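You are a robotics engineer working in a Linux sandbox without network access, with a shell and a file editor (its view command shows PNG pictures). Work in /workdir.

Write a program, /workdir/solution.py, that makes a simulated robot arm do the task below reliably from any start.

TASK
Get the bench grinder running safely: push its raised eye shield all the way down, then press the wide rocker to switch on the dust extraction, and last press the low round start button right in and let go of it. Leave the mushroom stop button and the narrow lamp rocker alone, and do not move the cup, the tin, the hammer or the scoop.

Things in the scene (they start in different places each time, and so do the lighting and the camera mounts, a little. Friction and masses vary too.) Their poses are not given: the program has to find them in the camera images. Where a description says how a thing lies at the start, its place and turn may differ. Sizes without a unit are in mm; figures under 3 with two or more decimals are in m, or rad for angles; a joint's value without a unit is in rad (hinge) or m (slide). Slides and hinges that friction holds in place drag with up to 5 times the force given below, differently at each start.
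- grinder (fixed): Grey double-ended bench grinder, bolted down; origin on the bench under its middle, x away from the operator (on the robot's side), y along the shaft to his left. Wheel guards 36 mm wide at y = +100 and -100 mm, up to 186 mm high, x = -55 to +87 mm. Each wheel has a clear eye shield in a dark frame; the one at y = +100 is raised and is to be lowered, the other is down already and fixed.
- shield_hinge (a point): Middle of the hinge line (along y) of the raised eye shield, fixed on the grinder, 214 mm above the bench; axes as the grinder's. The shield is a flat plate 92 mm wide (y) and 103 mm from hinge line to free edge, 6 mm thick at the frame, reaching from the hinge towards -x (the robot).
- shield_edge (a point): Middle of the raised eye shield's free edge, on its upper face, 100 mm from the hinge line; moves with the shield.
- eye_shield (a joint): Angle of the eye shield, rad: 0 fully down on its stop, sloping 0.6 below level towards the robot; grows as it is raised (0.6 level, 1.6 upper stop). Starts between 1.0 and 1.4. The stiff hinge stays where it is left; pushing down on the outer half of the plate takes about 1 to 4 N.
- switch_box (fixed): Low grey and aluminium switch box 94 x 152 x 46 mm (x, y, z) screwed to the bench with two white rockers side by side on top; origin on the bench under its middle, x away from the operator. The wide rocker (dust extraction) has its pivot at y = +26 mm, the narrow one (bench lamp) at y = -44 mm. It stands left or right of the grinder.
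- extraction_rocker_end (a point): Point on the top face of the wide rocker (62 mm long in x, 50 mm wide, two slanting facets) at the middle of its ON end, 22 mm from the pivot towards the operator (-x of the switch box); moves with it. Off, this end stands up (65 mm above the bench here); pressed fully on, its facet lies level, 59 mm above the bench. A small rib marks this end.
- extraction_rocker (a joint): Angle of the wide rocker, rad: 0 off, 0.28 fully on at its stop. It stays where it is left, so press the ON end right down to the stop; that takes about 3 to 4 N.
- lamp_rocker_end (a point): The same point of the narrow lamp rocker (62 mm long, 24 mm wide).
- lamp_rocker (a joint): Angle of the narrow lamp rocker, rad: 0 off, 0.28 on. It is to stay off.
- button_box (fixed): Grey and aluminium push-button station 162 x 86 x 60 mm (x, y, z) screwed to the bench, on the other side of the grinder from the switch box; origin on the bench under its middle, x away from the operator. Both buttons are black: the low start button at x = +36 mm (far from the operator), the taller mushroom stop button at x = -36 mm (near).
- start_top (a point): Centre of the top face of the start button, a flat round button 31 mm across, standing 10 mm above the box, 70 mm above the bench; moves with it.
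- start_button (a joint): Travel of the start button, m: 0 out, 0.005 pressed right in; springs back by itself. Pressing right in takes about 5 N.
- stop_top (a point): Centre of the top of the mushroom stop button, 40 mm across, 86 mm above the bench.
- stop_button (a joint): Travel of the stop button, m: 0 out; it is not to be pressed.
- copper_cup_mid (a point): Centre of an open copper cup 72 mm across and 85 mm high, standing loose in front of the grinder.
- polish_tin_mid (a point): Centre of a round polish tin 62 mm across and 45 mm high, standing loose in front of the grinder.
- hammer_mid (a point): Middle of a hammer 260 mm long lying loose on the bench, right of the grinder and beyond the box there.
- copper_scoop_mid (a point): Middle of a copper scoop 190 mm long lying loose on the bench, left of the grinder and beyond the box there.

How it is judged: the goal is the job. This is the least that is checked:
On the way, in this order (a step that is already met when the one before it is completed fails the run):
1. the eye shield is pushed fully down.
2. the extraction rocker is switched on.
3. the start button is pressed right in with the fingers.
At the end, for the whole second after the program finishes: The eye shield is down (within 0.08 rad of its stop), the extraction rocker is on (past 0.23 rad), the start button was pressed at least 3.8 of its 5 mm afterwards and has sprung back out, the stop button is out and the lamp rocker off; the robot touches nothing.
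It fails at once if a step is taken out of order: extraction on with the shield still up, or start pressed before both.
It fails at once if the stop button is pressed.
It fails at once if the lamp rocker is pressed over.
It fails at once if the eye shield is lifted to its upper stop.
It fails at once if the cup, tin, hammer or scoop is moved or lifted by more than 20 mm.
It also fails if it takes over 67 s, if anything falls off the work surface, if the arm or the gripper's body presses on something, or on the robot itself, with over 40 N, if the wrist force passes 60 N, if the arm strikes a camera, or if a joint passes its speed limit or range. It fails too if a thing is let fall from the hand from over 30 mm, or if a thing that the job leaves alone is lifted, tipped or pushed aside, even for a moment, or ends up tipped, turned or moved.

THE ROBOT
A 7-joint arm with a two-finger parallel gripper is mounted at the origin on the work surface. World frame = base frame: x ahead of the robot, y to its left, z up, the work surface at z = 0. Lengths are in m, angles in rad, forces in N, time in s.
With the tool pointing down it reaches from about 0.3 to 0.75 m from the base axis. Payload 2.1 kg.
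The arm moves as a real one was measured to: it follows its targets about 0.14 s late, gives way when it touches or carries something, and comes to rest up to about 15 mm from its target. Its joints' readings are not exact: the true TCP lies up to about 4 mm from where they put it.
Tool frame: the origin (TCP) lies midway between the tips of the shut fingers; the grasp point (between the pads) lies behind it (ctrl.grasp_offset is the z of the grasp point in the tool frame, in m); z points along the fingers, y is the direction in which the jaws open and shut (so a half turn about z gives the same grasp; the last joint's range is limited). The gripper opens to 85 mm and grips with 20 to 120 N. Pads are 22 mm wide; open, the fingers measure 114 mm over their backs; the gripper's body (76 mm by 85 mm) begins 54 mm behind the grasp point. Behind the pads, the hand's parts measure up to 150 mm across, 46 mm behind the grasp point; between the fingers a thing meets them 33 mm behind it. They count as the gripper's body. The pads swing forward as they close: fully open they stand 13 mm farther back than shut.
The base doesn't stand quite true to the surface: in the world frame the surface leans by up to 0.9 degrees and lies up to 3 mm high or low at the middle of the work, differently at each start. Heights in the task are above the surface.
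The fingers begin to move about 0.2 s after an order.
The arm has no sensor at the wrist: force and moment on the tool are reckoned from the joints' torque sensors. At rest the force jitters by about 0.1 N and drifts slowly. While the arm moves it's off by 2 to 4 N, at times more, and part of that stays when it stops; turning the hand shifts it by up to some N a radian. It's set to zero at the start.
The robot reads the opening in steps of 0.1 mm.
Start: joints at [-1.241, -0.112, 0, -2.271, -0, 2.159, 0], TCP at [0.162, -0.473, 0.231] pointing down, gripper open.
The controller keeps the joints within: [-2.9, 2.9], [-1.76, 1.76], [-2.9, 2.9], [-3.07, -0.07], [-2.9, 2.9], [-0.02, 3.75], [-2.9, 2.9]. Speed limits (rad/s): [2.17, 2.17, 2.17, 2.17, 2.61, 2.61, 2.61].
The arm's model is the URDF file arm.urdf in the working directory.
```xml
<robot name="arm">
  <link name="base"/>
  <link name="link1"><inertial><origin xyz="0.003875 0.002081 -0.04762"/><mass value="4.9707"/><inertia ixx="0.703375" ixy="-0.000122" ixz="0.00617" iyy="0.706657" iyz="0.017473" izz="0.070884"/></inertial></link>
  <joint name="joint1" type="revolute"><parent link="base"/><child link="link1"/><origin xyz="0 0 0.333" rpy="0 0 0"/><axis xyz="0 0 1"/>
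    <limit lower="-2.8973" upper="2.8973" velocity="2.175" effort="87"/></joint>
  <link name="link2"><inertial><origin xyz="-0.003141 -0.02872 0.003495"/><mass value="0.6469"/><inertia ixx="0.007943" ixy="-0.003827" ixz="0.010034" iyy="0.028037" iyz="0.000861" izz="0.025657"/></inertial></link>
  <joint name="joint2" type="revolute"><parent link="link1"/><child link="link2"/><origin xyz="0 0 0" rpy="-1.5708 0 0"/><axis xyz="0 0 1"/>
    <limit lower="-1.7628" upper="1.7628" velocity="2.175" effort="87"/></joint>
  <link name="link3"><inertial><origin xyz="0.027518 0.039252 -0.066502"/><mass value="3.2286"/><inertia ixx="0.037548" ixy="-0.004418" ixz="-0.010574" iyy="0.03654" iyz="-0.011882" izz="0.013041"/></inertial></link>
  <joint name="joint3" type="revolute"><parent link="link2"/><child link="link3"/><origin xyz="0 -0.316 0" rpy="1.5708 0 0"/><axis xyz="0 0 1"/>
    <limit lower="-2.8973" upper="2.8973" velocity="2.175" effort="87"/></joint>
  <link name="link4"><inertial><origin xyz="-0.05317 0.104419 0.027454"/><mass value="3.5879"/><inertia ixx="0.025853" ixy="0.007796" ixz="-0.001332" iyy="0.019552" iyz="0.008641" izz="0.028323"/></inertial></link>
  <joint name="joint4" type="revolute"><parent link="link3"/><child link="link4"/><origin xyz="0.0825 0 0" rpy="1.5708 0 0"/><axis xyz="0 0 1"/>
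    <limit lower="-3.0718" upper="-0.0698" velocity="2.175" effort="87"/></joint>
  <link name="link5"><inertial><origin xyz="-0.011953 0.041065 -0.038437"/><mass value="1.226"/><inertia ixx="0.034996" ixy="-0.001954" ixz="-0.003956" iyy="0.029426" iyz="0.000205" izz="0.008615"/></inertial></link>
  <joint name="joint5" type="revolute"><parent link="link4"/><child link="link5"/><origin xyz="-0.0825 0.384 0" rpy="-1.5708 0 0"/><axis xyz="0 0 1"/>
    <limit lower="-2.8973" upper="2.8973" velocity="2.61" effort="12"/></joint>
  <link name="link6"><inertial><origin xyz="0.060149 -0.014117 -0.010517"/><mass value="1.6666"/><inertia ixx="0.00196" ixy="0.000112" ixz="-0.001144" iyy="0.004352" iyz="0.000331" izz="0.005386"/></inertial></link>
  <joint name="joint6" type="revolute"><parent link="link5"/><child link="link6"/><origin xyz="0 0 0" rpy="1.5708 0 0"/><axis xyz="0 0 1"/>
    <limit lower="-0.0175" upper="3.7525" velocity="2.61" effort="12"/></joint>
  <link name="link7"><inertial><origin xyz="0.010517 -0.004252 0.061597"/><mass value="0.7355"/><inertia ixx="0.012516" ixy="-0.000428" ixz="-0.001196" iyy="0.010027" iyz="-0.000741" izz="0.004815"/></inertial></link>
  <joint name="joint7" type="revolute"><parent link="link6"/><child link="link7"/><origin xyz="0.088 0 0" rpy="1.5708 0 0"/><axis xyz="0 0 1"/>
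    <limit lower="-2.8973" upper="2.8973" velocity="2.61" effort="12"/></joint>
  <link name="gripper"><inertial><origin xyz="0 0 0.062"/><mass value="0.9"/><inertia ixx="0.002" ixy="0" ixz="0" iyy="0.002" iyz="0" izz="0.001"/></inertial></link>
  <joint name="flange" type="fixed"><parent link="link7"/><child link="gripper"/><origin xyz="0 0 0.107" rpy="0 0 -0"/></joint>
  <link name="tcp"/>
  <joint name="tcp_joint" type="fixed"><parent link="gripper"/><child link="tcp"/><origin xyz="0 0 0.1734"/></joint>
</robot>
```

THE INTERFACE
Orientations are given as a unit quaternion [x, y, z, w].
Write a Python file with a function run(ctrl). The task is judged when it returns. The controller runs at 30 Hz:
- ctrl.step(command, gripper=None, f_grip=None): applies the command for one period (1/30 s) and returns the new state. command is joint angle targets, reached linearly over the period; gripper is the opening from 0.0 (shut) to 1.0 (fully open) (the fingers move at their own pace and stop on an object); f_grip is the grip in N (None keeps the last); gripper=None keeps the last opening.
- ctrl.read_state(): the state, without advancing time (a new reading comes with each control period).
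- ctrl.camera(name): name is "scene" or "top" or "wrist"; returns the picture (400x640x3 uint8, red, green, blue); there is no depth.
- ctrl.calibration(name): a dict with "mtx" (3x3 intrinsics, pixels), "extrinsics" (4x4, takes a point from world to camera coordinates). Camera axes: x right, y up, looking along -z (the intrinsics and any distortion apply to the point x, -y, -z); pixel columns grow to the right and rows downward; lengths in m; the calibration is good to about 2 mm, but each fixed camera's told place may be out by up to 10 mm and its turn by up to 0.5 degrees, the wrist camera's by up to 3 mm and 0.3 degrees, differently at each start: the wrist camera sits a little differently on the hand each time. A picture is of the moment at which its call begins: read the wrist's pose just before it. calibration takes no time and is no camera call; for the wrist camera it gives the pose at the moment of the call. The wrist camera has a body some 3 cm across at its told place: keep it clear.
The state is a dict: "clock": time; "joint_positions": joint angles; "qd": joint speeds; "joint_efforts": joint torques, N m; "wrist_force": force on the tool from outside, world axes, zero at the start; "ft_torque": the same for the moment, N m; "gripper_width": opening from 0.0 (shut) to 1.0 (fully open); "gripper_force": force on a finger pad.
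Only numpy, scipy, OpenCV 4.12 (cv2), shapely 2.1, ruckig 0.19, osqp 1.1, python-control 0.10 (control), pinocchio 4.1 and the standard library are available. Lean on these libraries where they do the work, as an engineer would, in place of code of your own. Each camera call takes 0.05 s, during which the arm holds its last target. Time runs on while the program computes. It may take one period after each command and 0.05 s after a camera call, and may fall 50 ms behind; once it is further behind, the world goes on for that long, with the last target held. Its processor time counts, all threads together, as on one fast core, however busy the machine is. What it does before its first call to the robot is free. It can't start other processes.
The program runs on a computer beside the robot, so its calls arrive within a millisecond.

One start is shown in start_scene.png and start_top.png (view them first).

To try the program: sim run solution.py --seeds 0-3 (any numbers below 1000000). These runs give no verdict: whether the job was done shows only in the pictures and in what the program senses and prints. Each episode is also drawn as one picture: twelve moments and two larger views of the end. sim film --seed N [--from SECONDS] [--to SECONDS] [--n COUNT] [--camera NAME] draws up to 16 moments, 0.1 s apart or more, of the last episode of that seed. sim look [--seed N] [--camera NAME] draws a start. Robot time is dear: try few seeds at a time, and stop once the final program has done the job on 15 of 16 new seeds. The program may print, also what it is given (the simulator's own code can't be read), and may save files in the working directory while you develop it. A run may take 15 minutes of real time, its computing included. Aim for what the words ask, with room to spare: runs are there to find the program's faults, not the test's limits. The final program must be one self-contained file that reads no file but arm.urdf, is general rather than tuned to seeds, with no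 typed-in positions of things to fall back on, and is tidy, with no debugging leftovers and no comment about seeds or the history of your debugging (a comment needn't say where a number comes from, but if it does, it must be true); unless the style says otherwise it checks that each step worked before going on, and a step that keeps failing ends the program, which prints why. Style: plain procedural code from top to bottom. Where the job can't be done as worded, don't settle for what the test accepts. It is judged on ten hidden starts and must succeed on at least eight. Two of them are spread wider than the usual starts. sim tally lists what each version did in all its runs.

View /workdir/start_scene.png

View /workdir/start_top.png

```bash
cd /workdir; ls -la; sim --help; sim run --help; sim look --help; sim film --help; nproc; which python python3; python3 -c "import cv2,pinocchio,ruckig;print('ok')"; python3 -c "import matplotlib"
```

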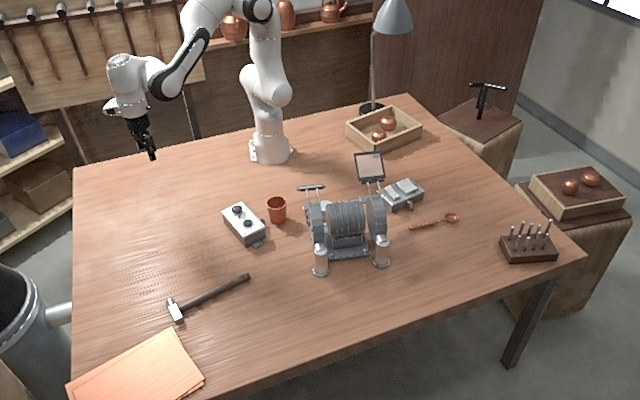

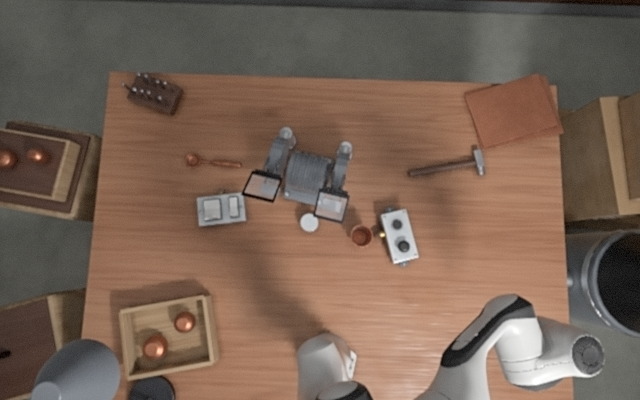

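```text
total 728
drwxr-xr-x  3 agent agent   4096 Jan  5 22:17 .
drwxr-xr-x 23 root  root    4096 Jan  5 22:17 ..
-rw-r--r--  1 agent agent   3563 Jan  1  1970 arm.urdf
drwxr-xr-x  2 agent agent   4096 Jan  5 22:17 pics
-rw-r--r--  1 agent agent 387891 Jan  1  1970 start_scene.png
-rw-r--r--  1 agent agent 339753 Jan  1  1970 start_top.png
usage: sim [-h] {run,look,film,tally} ...

positional arguments:
  {run,look,film,tally}

options:
  -h, --help            show this help message and exit
usage: sim run [-h] [--seeds SEEDS] [--film] program

positional arguments:
  program

options:
  -h, --help     show this help message and exit
  --seeds SEEDS
  --film
usage: sim look [-h] [--seed SEED] [--camera CAMERA]

options:
  -h, --help       show this help message and exit
  --seed SEED
  --camera CAMERA
usage: sim film [-h] [--seed SEED] [--from START] [--to STOP] [--n N]
                [--camera CAMERA]

options:
  -h, --help       show this help message and exit
  --seed SEED
  --from START
  --to STOP
  --n N
  --camera CAMERA
4
/bin/python
/bin/python3
ok
```

```bash
cd /workdir; mkdir -p dev; cat > dev/p0.py <<'E'
import numpy as np, cv2
def run(ctrl):
    np.set_printoptions(precision=4,suppress=True)
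    print(ctrl.read_state(), ctrl.grasp_offset, [a for a in dir(ctrl) if not a.startswith('_')])
    for n in ['scene','top','wrist']:
        c=ctrl.calibration(n); print(n,c); print(np.linalg.inv(c['extrinsics']))
        cv2.imwrite(f'dev/p0_{n}.png',ctrl.camera(n)[...,::-1])
E
sim run dev/p0.py --seeds 0; for s in 1 2 3 4 5 6 7 8 9 10 11 12; do sim look --seed $s --camera top; done; ls pics dev
```

```text
seed 0: ran (1.45 s)
  peaks (forces smoothed over 0.04 s; joint_speed as a share of its limit): {'wrist_N': 0.05, 'joint_speed': 0.0}
  printed:
    {'clock': 0.0, 'joint_positions': array([-1.241 , -0.1122,  0.    , -2.271 , -0.    ,  2.1591,  0.    ]), 'qd': array([-0.0025, -0.0012, -0.002 , -0.0002,  0.0009,  0.0034,  0.0006]), 'joint_efforts': array([ -0.09  , -25.9553,  -0.1749,  22.5404,   0.5795,   2.4921,
            -0.0044]), 'wrist_force': array([0., 0., 0.]), 'ft_torque': array([-0.0016, -0.001 , -0.0024]), 'gripper_force': 0.0, 'gripper_width': 1.0003747072599531} -0.0187 ['MotionError', 'calibration', 'camera', 'grasp_offset', 'read_state', 'step']
    scene {'mtx': array([[465.9607,   0.    , 322.1377],
           [  0.    , 465.9607, 194.0493],
           [  0.    ,   0.    ,   1.    ]]), 'extrinsics': array([[ 0.3399,  0.9404,  0.0139, -0.2002],
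           [-0.6215,  0.2135,  0.7538,  0.1521],
           [ 0.7058, -0.2649,  0.657 , -2.0225],
           [ 0.    ,  0.    ,  0.    ,  1.    ]])}
    [[ 0.3399 -0.6215  0.7058  1.5902]
     [ 0.9404  0.2135 -0.2649 -0.3799]
     [ 0.0139  0.7538  0.657   1.2169]
     [ 0.      0.      0.      1.    ]]
    top {'mtx': array([[395.7717,   0.    , 326.2562],
           [  0.    , 395.7717, 198.0729],
           [  0.    ,   0.    ,   1.    ]]), 'extrinsics': array([[-0.0102, -0.9999, -0.0067,  0.0232],
           [ 0.9906, -0.011 ,  0.136 , -0.5185],
           [-0.1361, -0.0053,  0.9907, -1.2555],
           [ 0.    ,  0.    ,  0.    ,  1.    ]])}
    [[-0.0102  0.9906 -0.1361  0.343 ]
     [-0.9999 -0.011  -0.0053  0.0108]
     [-0.0067  0.136   0.9907  1.3144]
     [ 0.      0.      0.      1.    ]]
    wrist {'mtx': array([[283.2459,   0.    , 321.8236],
           [  0.    , 283.2459, 190.8693],
           [  0.    ,   0.    ,   1.    ]]), 'extrinsics': array([[ 0.946 ,  0.3241, -0.0001, -0.0024],
           [-0.3096,  0.9038, -0.2956,  0.5146],
           [-0.0957,  0.2797,  0.9553, -0.2321],
           [ 0.    ,  0.    ,  0.    ,  1.    ]])}
    [[ 0.946  -0.3096 -0.0957  0.1394]
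     [ 0.3241  0.9038  0.2797 -0.3994]
     [-0.0001 -0.2956  0.9553  0.3738]
     [ 0.      0.      0.      1.    ]]
1 run
picture: /workdir/pics/look_1.png
picture: /workdir/pics/look_2.png
picture: /workdir/pics/look_3.png
picture: /workdir/pics/look_4.png
picture: /workdir/pics/look_5.png
picture: /workdir/pics/look_6.png
picture: /workdir/pics/look_7.png
picture: /workdir/pics/look_8.png
picture: /workdir/pics/look_9.png
picture: /workdir/pics/look_10.png
picture: /workdir/pics/look_11.png
picture: /workdir/pics/look_12.png
dev:
p0.py
p0_scene.png
p0_top.png
p0_wrist.png

pics:
look_1.png
look_10.png
look_11.png
look_12.png
look_2.png
look_3.png
look_4.png
look_5.png
look_6.png
look_7.png
look_8.png
look_9.png
```

```bash
cd /workdir; python -c "
import cv2,numpy as np
I=[cv2.imread(f'pics/look_{s}.png') for s in range(1,13)]
print(I[0].shape)
cv2.imwrite('dev/m.png',np.vstack([np.hstack(I[i:i+3]) for i in range(0,12,3)]))"
```

View /workdir/dev/m.png

View /workdir/dev/p0_wrist.png

```text
(400, 640, 3)
```

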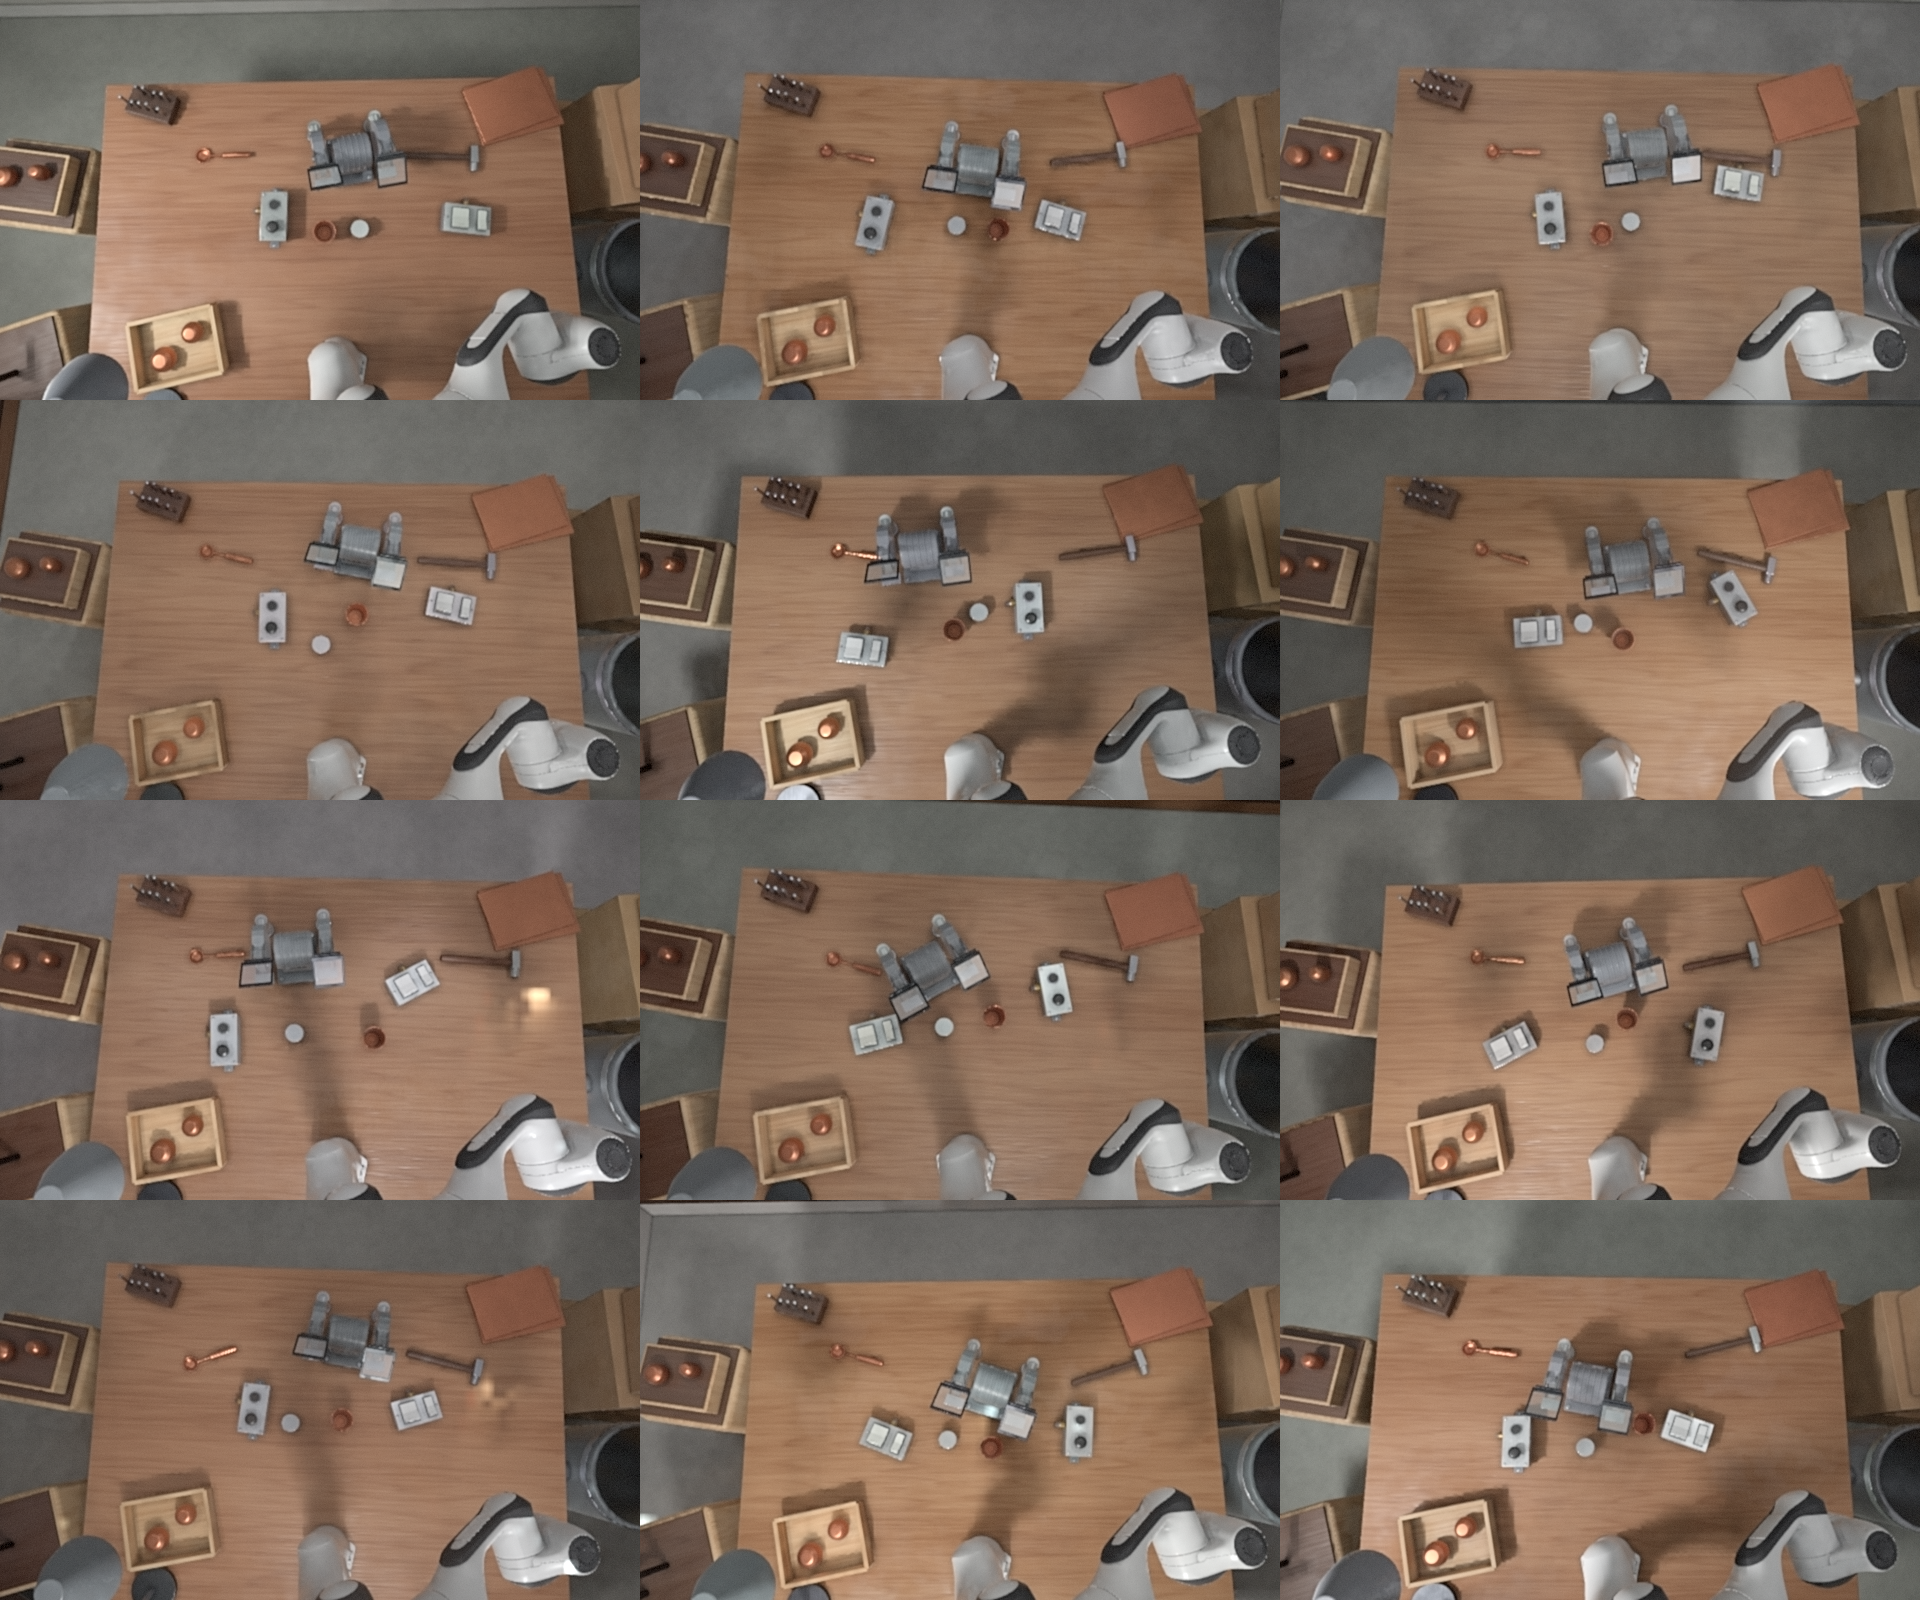

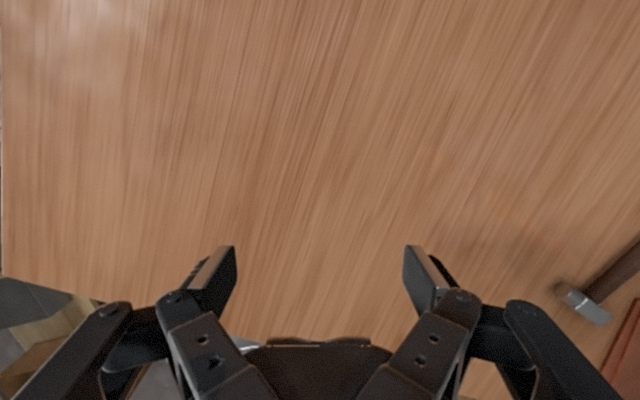

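```bash
cd /workdir; mkdir -p dev/data; cat > dev/p1.py <<'E'
import numpy as np, cv2, pickle, pinocchio as pin
from scipy.spatial.transform import Rotation as Rot
M=pin.buildModelFromUrdf('arm.urdf'); D=M.createData(); F=M.getFrameId('tcp')
def fk(q):
    pin.framesForwardKinematics(M,D,q); return D.oMf[F].translation.copy(),D.oMf[F].rotation.copy()
def ik(p,R,q):
    q=q.copy()
    for _ in range(30):
        a,B=fk(q); e=np.r_[p-a,pin.log3(R@B.T)]
        if np.abs(e).max()<1e-6: break
        J=pin.computeFrameJacobian(M,D,q,F,pin.LOCAL_WORLD_ALIGNED)
        q+=np.clip(np.linalg.solve(np.vstack([J,np.eye(7)[2]]),np.r_[e,-q[2]]),-.3,.3)
    return q
def down(y): return Rot.from_euler('xz',[np.pi,y]).as_matrix()
def run(ctrl):
    np.set_printoptions(precision=4,suppress=True)
    out=[];log=[]
    def shot(n):
        s=ctrl.read_state(); c=ctrl.calibration(n); out.append((n,c,s,ctrl.camera(n)))
    shot('top');shot('scene');shot('wrist')
    q=ctrl.read_state()['joint_positions']; print(fk(q))
    for p in [(.45,-.28,.36),(.48,-.28,.2),(.45,-.28,.36),(.5,-.05,.38),(.5,.1,.38),(.42,.25,.36),(.42,.27,.22)]:
        p=np.array(p); g=ik(p,down(0),q); n=int(30*max(1,np.abs(g-q).max()*1.6))
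        for i in range(n+25):
            u=min(1,(i+1)/n); c=q+(g-q)*u**3*(10-15*u+6*u*u); s=ctrl.step(c,gripper=0.); log.append((c,s))
        q=g; a,B=fk(s['joint_positions']); print(a-p,s['joint_positions']-q,s['wrist_force'])
        T=np.eye(4);T[:3,:3]=B;T[:3,3]=a; print('  cam in tool',(np.linalg.inv(T)@np.linalg.inv(ctrl.calibration('wrist')['extrinsics']))[:3,2:].T.ravel())
        shot('wrist')
    pickle.dump((out,log),open('dev/data/p1.pk','wb'))
E
sim run dev/p1.py --seeds 2; python -c "
import pickle,cv2,numpy as np
o,l=pickle.load(open('dev/data/p1.pk','rb'))
I=[cv2.resize(x[3][...,::-1],None,fx=1.5,fy=1.5,interpolation=cv2.INTER_CUBIC) for x in o]
I=[I[i] for i in (3,4,6,7,8,9)]
cv2.imwrite('dev/m.png',np.vstack([np.hstack(I[i:i+2]) for i in range(0,6,2)]))"
```

View /workdir/dev/m.png

```text
seed 2: ran (14.7 s)
  peaks (forces smoothed over 0.04 s; joint_speed as a share of its limit): {'wrist_N': 3.46, 'joint_speed': 0.57}
  printed:
    (array([ 0.1619, -0.473 ,  0.2315]), array([[ 0.3239, -0.9461,  0.0001],
           [-0.9461, -0.3239, -0.0003],
           [ 0.0003, -0.    , -1.    ]]))
    [-0.0001  0.0022 -0.0032] [-0.0005 -0.0091  0.0039 -0.0197  0.      0.0172  0.0166] [ 0.749   0.3675 -0.3766]
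      cam in tool [-0.2953 -0.0001 -0.9554 -0.0769 -0.0025 -0.1424]
    [ 0.0001 -0.0014 -0.0058] [-0.0061  0.018   0.0039  0.0104  0.     -0.0049 -0.012 ] [ 1.2066 -0.2684  1.1015]
      cam in tool [-0.2953 -0.0001 -0.9554 -0.0769 -0.0025 -0.1424]
    [ 0.0035  0.0037 -0.0014] [ 0.0159 -0.0014 -0.0065 -0.0064  0.      0.0108  0.0166] [ 0.2587  0.7766 -0.5041]
      cam in tool [-0.2953 -0.0001 -0.9554 -0.0769 -0.0025 -0.1424]
    [ 0.0081 -0.0008 -0.0035] [-0.0039  0.0292  0.0039  0.0234  0.      0.0011 -0.0094] [-1.6808  1.7966  0.4326]
      cam in tool [-0.2953 -0.0001 -0.9554 -0.0769 -0.0025 -0.1424]
    [ 0.0009 -0.0004 -0.0035] [-0.0055  0.0064  0.0044 -0.0009  0.      0.0026 -0.0144] [ 0.7689 -0.2171 -0.7276]
      cam in tool [-0.2953 -0.0001 -0.9554 -0.0769 -0.0025 -0.1424]
    [ 0.0057  0.0019 -0.0034] [-0.0057  0.0339  0.0033  0.0303  0.     -0.0146 -0.0141] [ 0.9388 -0.3393 -0.5412]
      cam in tool [-0.2953 -0.0001 -0.9554 -0.0769 -0.0025 -0.1424]
    [ 0.0027 -0.0027 -0.0043] [-0.0106  0.0169  0.0033  0.0106  0.     -0.0065 -0.021 ] [-0.5269 -0.6018 -0.1435]
      cam in tool [-0.2953 -0.0001 -0.9554 -0.0769 -0.0025 -0.1424]
seed 2 drawn, picture: /workdir/pics/film_2_2.png
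1 run
```

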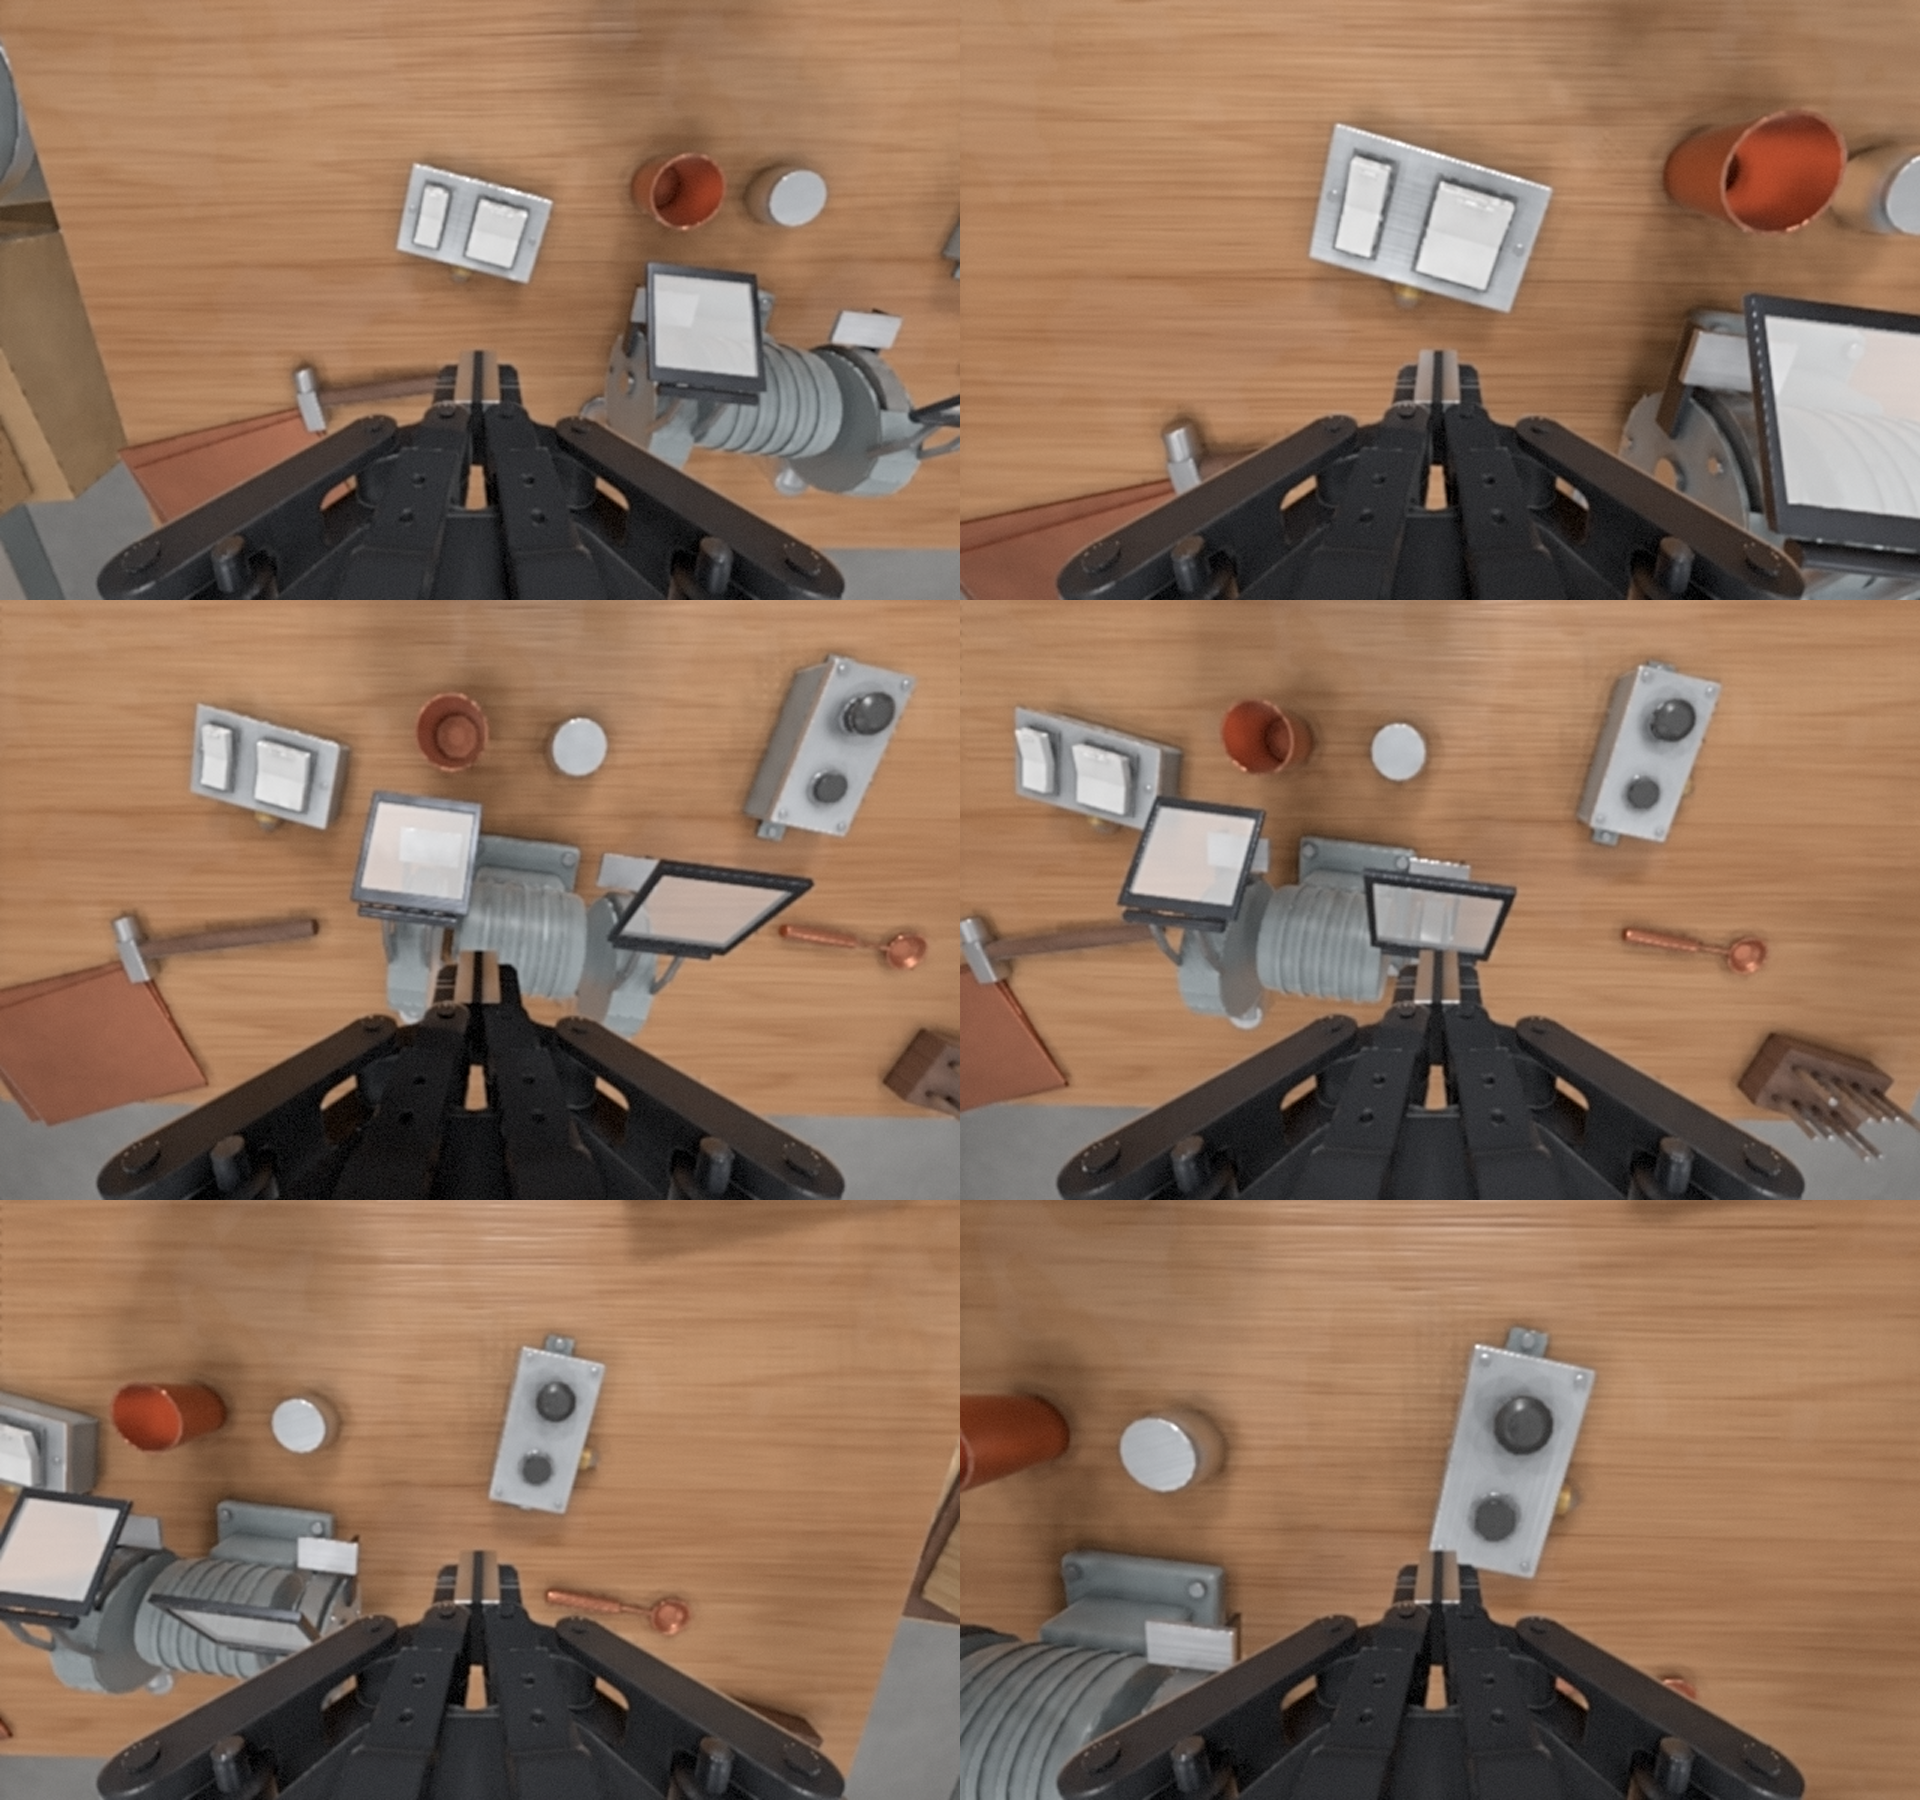

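```bash
cd /workdir; (for s in $(seq 13 48); do sim look --seed $s --camera top >/dev/null; done); cat > dev/g.py <<'E'
import pickle,cv2,numpy as np
from scipy.optimize import least_squares
np.set_printoptions(precision=4,suppress=True)
o,l=pickle.load(open('dev/data/p1.pk','rb'))
def PM(i):
    c=o[i][1]; return c['mtx']@np.diag([1,-1,-1])@c['extrinsics'][:3]
def proj(i,p):
    h=p@PM(i)[:,:3].T+PM(i)[:,3]; return h[...,:2]/h[...,2:]
off={3:(0,0),4:(960,0),6:(0,600),7:(960,600),8:(0,1200),9:(960,1200)}
def tri(d):
    r=least_squares(lambda p:np.concatenate([proj(i,p)-((np.array(u)-off[i]+.5)/1.5-.5) for i,u in d.items()]),[.5,0,.1]); print(r.x,np.abs(r.fun).max());return r.x
a=tri({3:(647,263),6:(373,792),7:(1156,797)})
b=tri({3:(757,274),6:(481,804),7:(1265,810)})
c=tri({3:(648,378),6:(351,901),7:(1118,903)})
d=tri({3:(766,391),6:(470,913),7:(1238,920)})
e=tri({6:(659,860),7:(1365,871)});f=tri({6:(812,879),7:(1516,887)})
yaw=np.arctan2(-(b-a)[0],(b-a)[1]);print(yaw)
R=np.array([[np.cos(yaw),-np.sin(yaw),0],[np.sin(yaw),np.cos(yaw),0],[0,0,1]]);O=(c+d)/2+R[:,1]*.1;O[2]=0;print(O)
out=[]
for i,z in((0,.12),(0,.17),(6,.12),(7,.12)):
    X,Y=np.mgrid[.25:-.2:-.001,.225:-.225:-.001]
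    u=proj(i,np.stack([X,Y,X*0+z],-1)@R.T+O).astype('f4')
    im=cv2.remap(o[i][3][...,::-1].copy(),u,None,cv2.INTER_CUBIC); im=cv2.resize(im,None,fx=2,fy=2)
    im[::100,::3]=255;im[::3,50::100]=255;im[500]=0;out.append(im)
cv2.imwrite('dev/m.png',np.vstack([np.hstack(out[:2]),np.hstack(out[2:])]))
cr=lambda i,x,y,s:cv2.resize(o[i][3][y:y+s,x:x+s,::-1],(700,700),interpolation=cv2.INTER_CUBIC)
cv2.imwrite('dev/n.png',np.vstack([np.hstack([cr(4,230,60,170),cr(7,30,50,120)]),np.hstack([cr(6,485,30,135),cr(9,285,80,175)])]))
E
python dev/g.py
```

View /workdir/dev/m.png

View /workdir/dev/n.png

```text
[ 0.4604 -0.1404  0.1564] 0.5965478258618475
[ 0.4698 -0.0494  0.1586] 1.047718486418546
[ 0.538  -0.1502  0.2081] 1.5885603591605388
[ 0.549  -0.0583  0.2088] 1.3408741908684192
[0.4893 0.0554 0.2748] 0.5959114209437075
[0.498  0.1452 0.2785] 0.590099535030987
-0.10251946742982045
[ 0.5537 -0.0048  0.    ]
```

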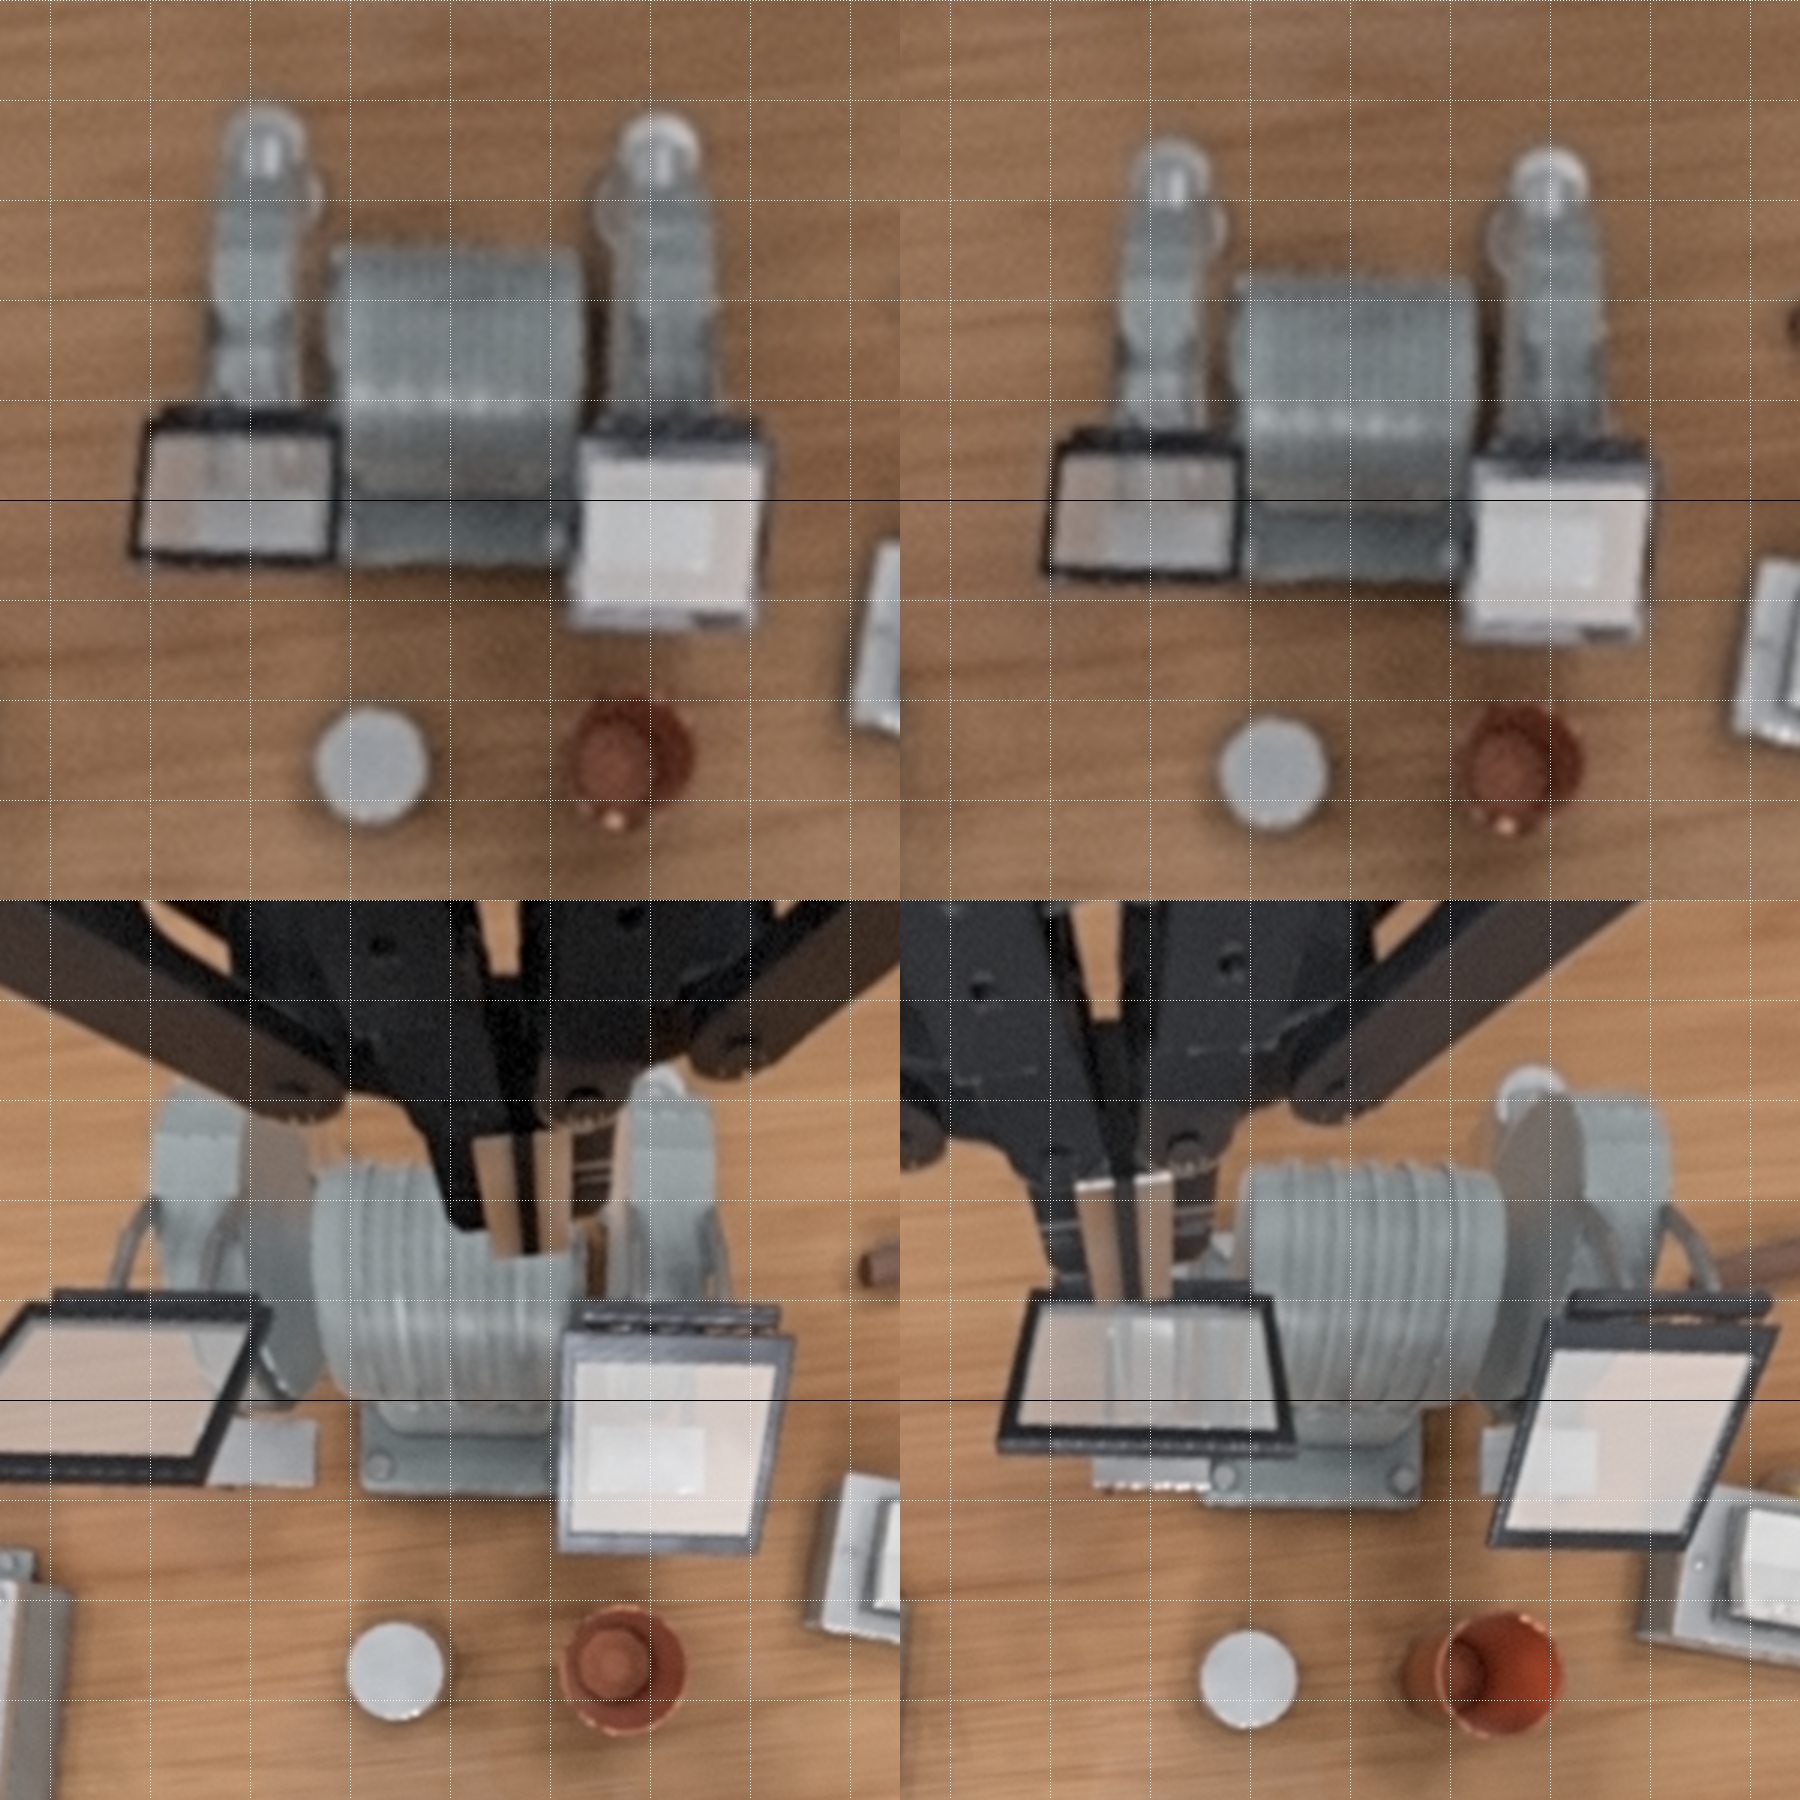

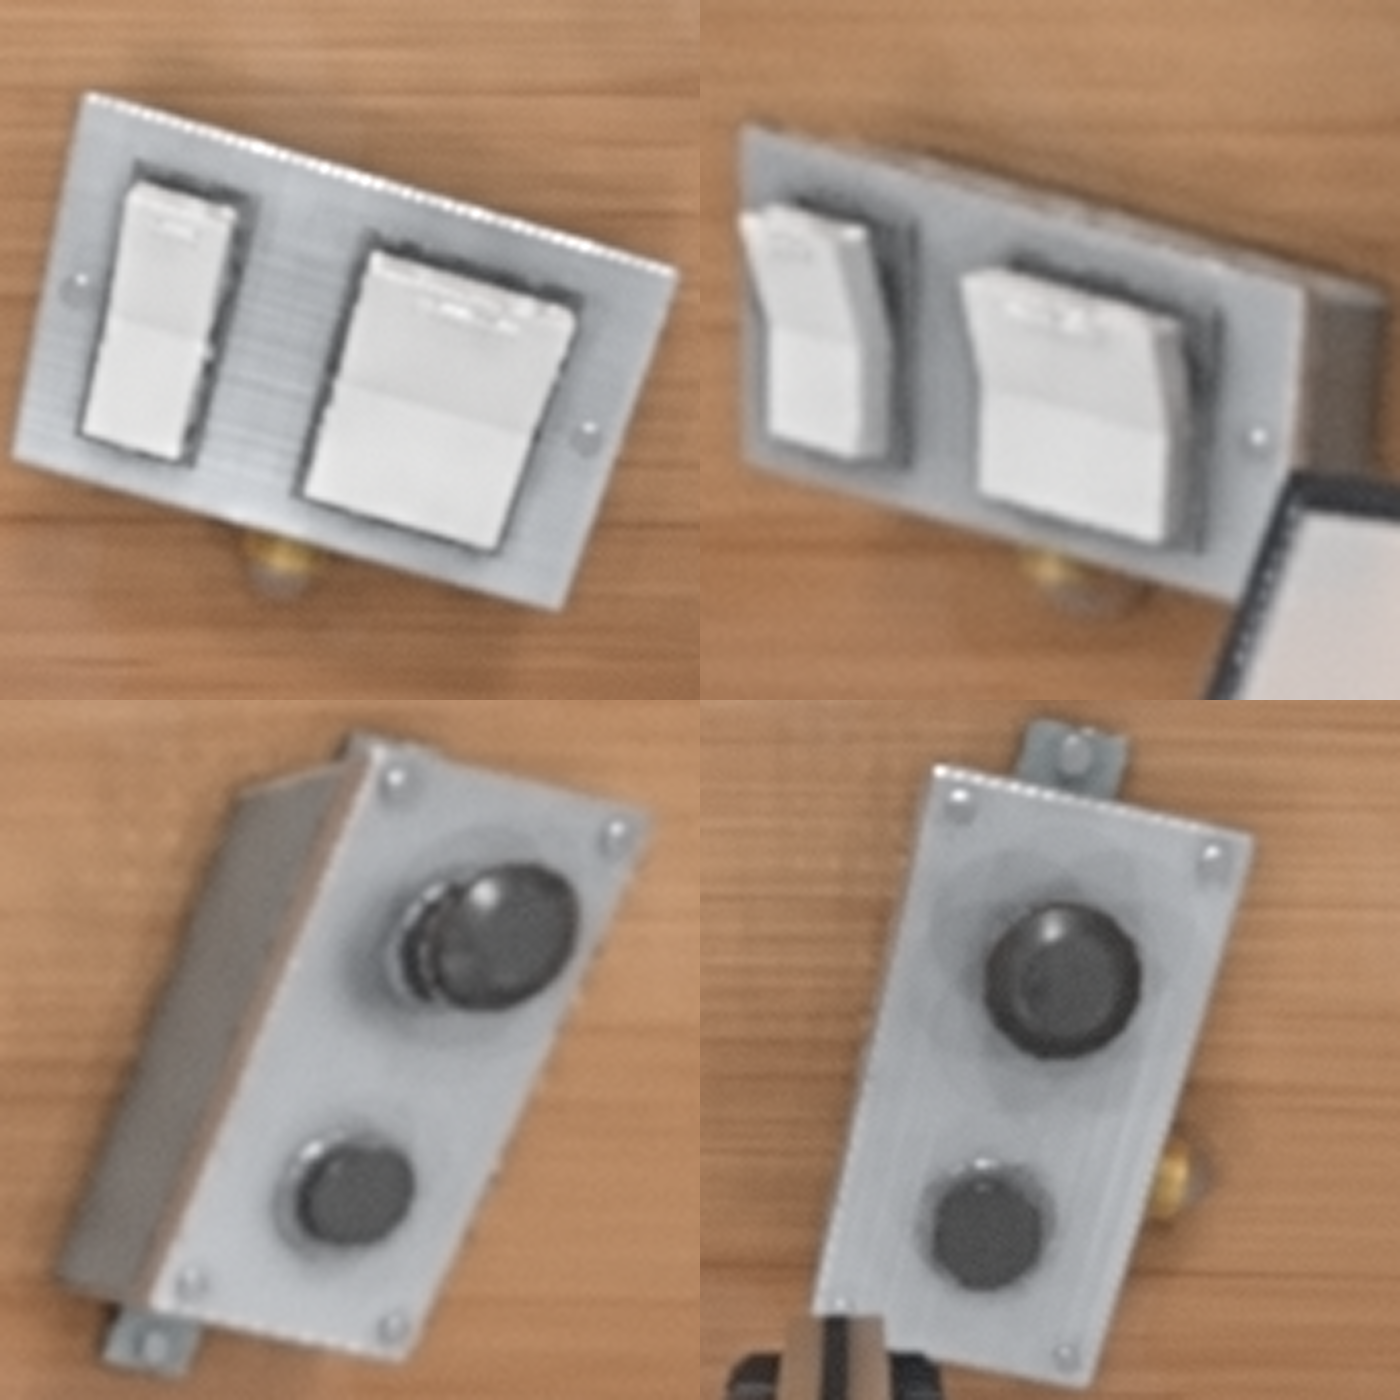

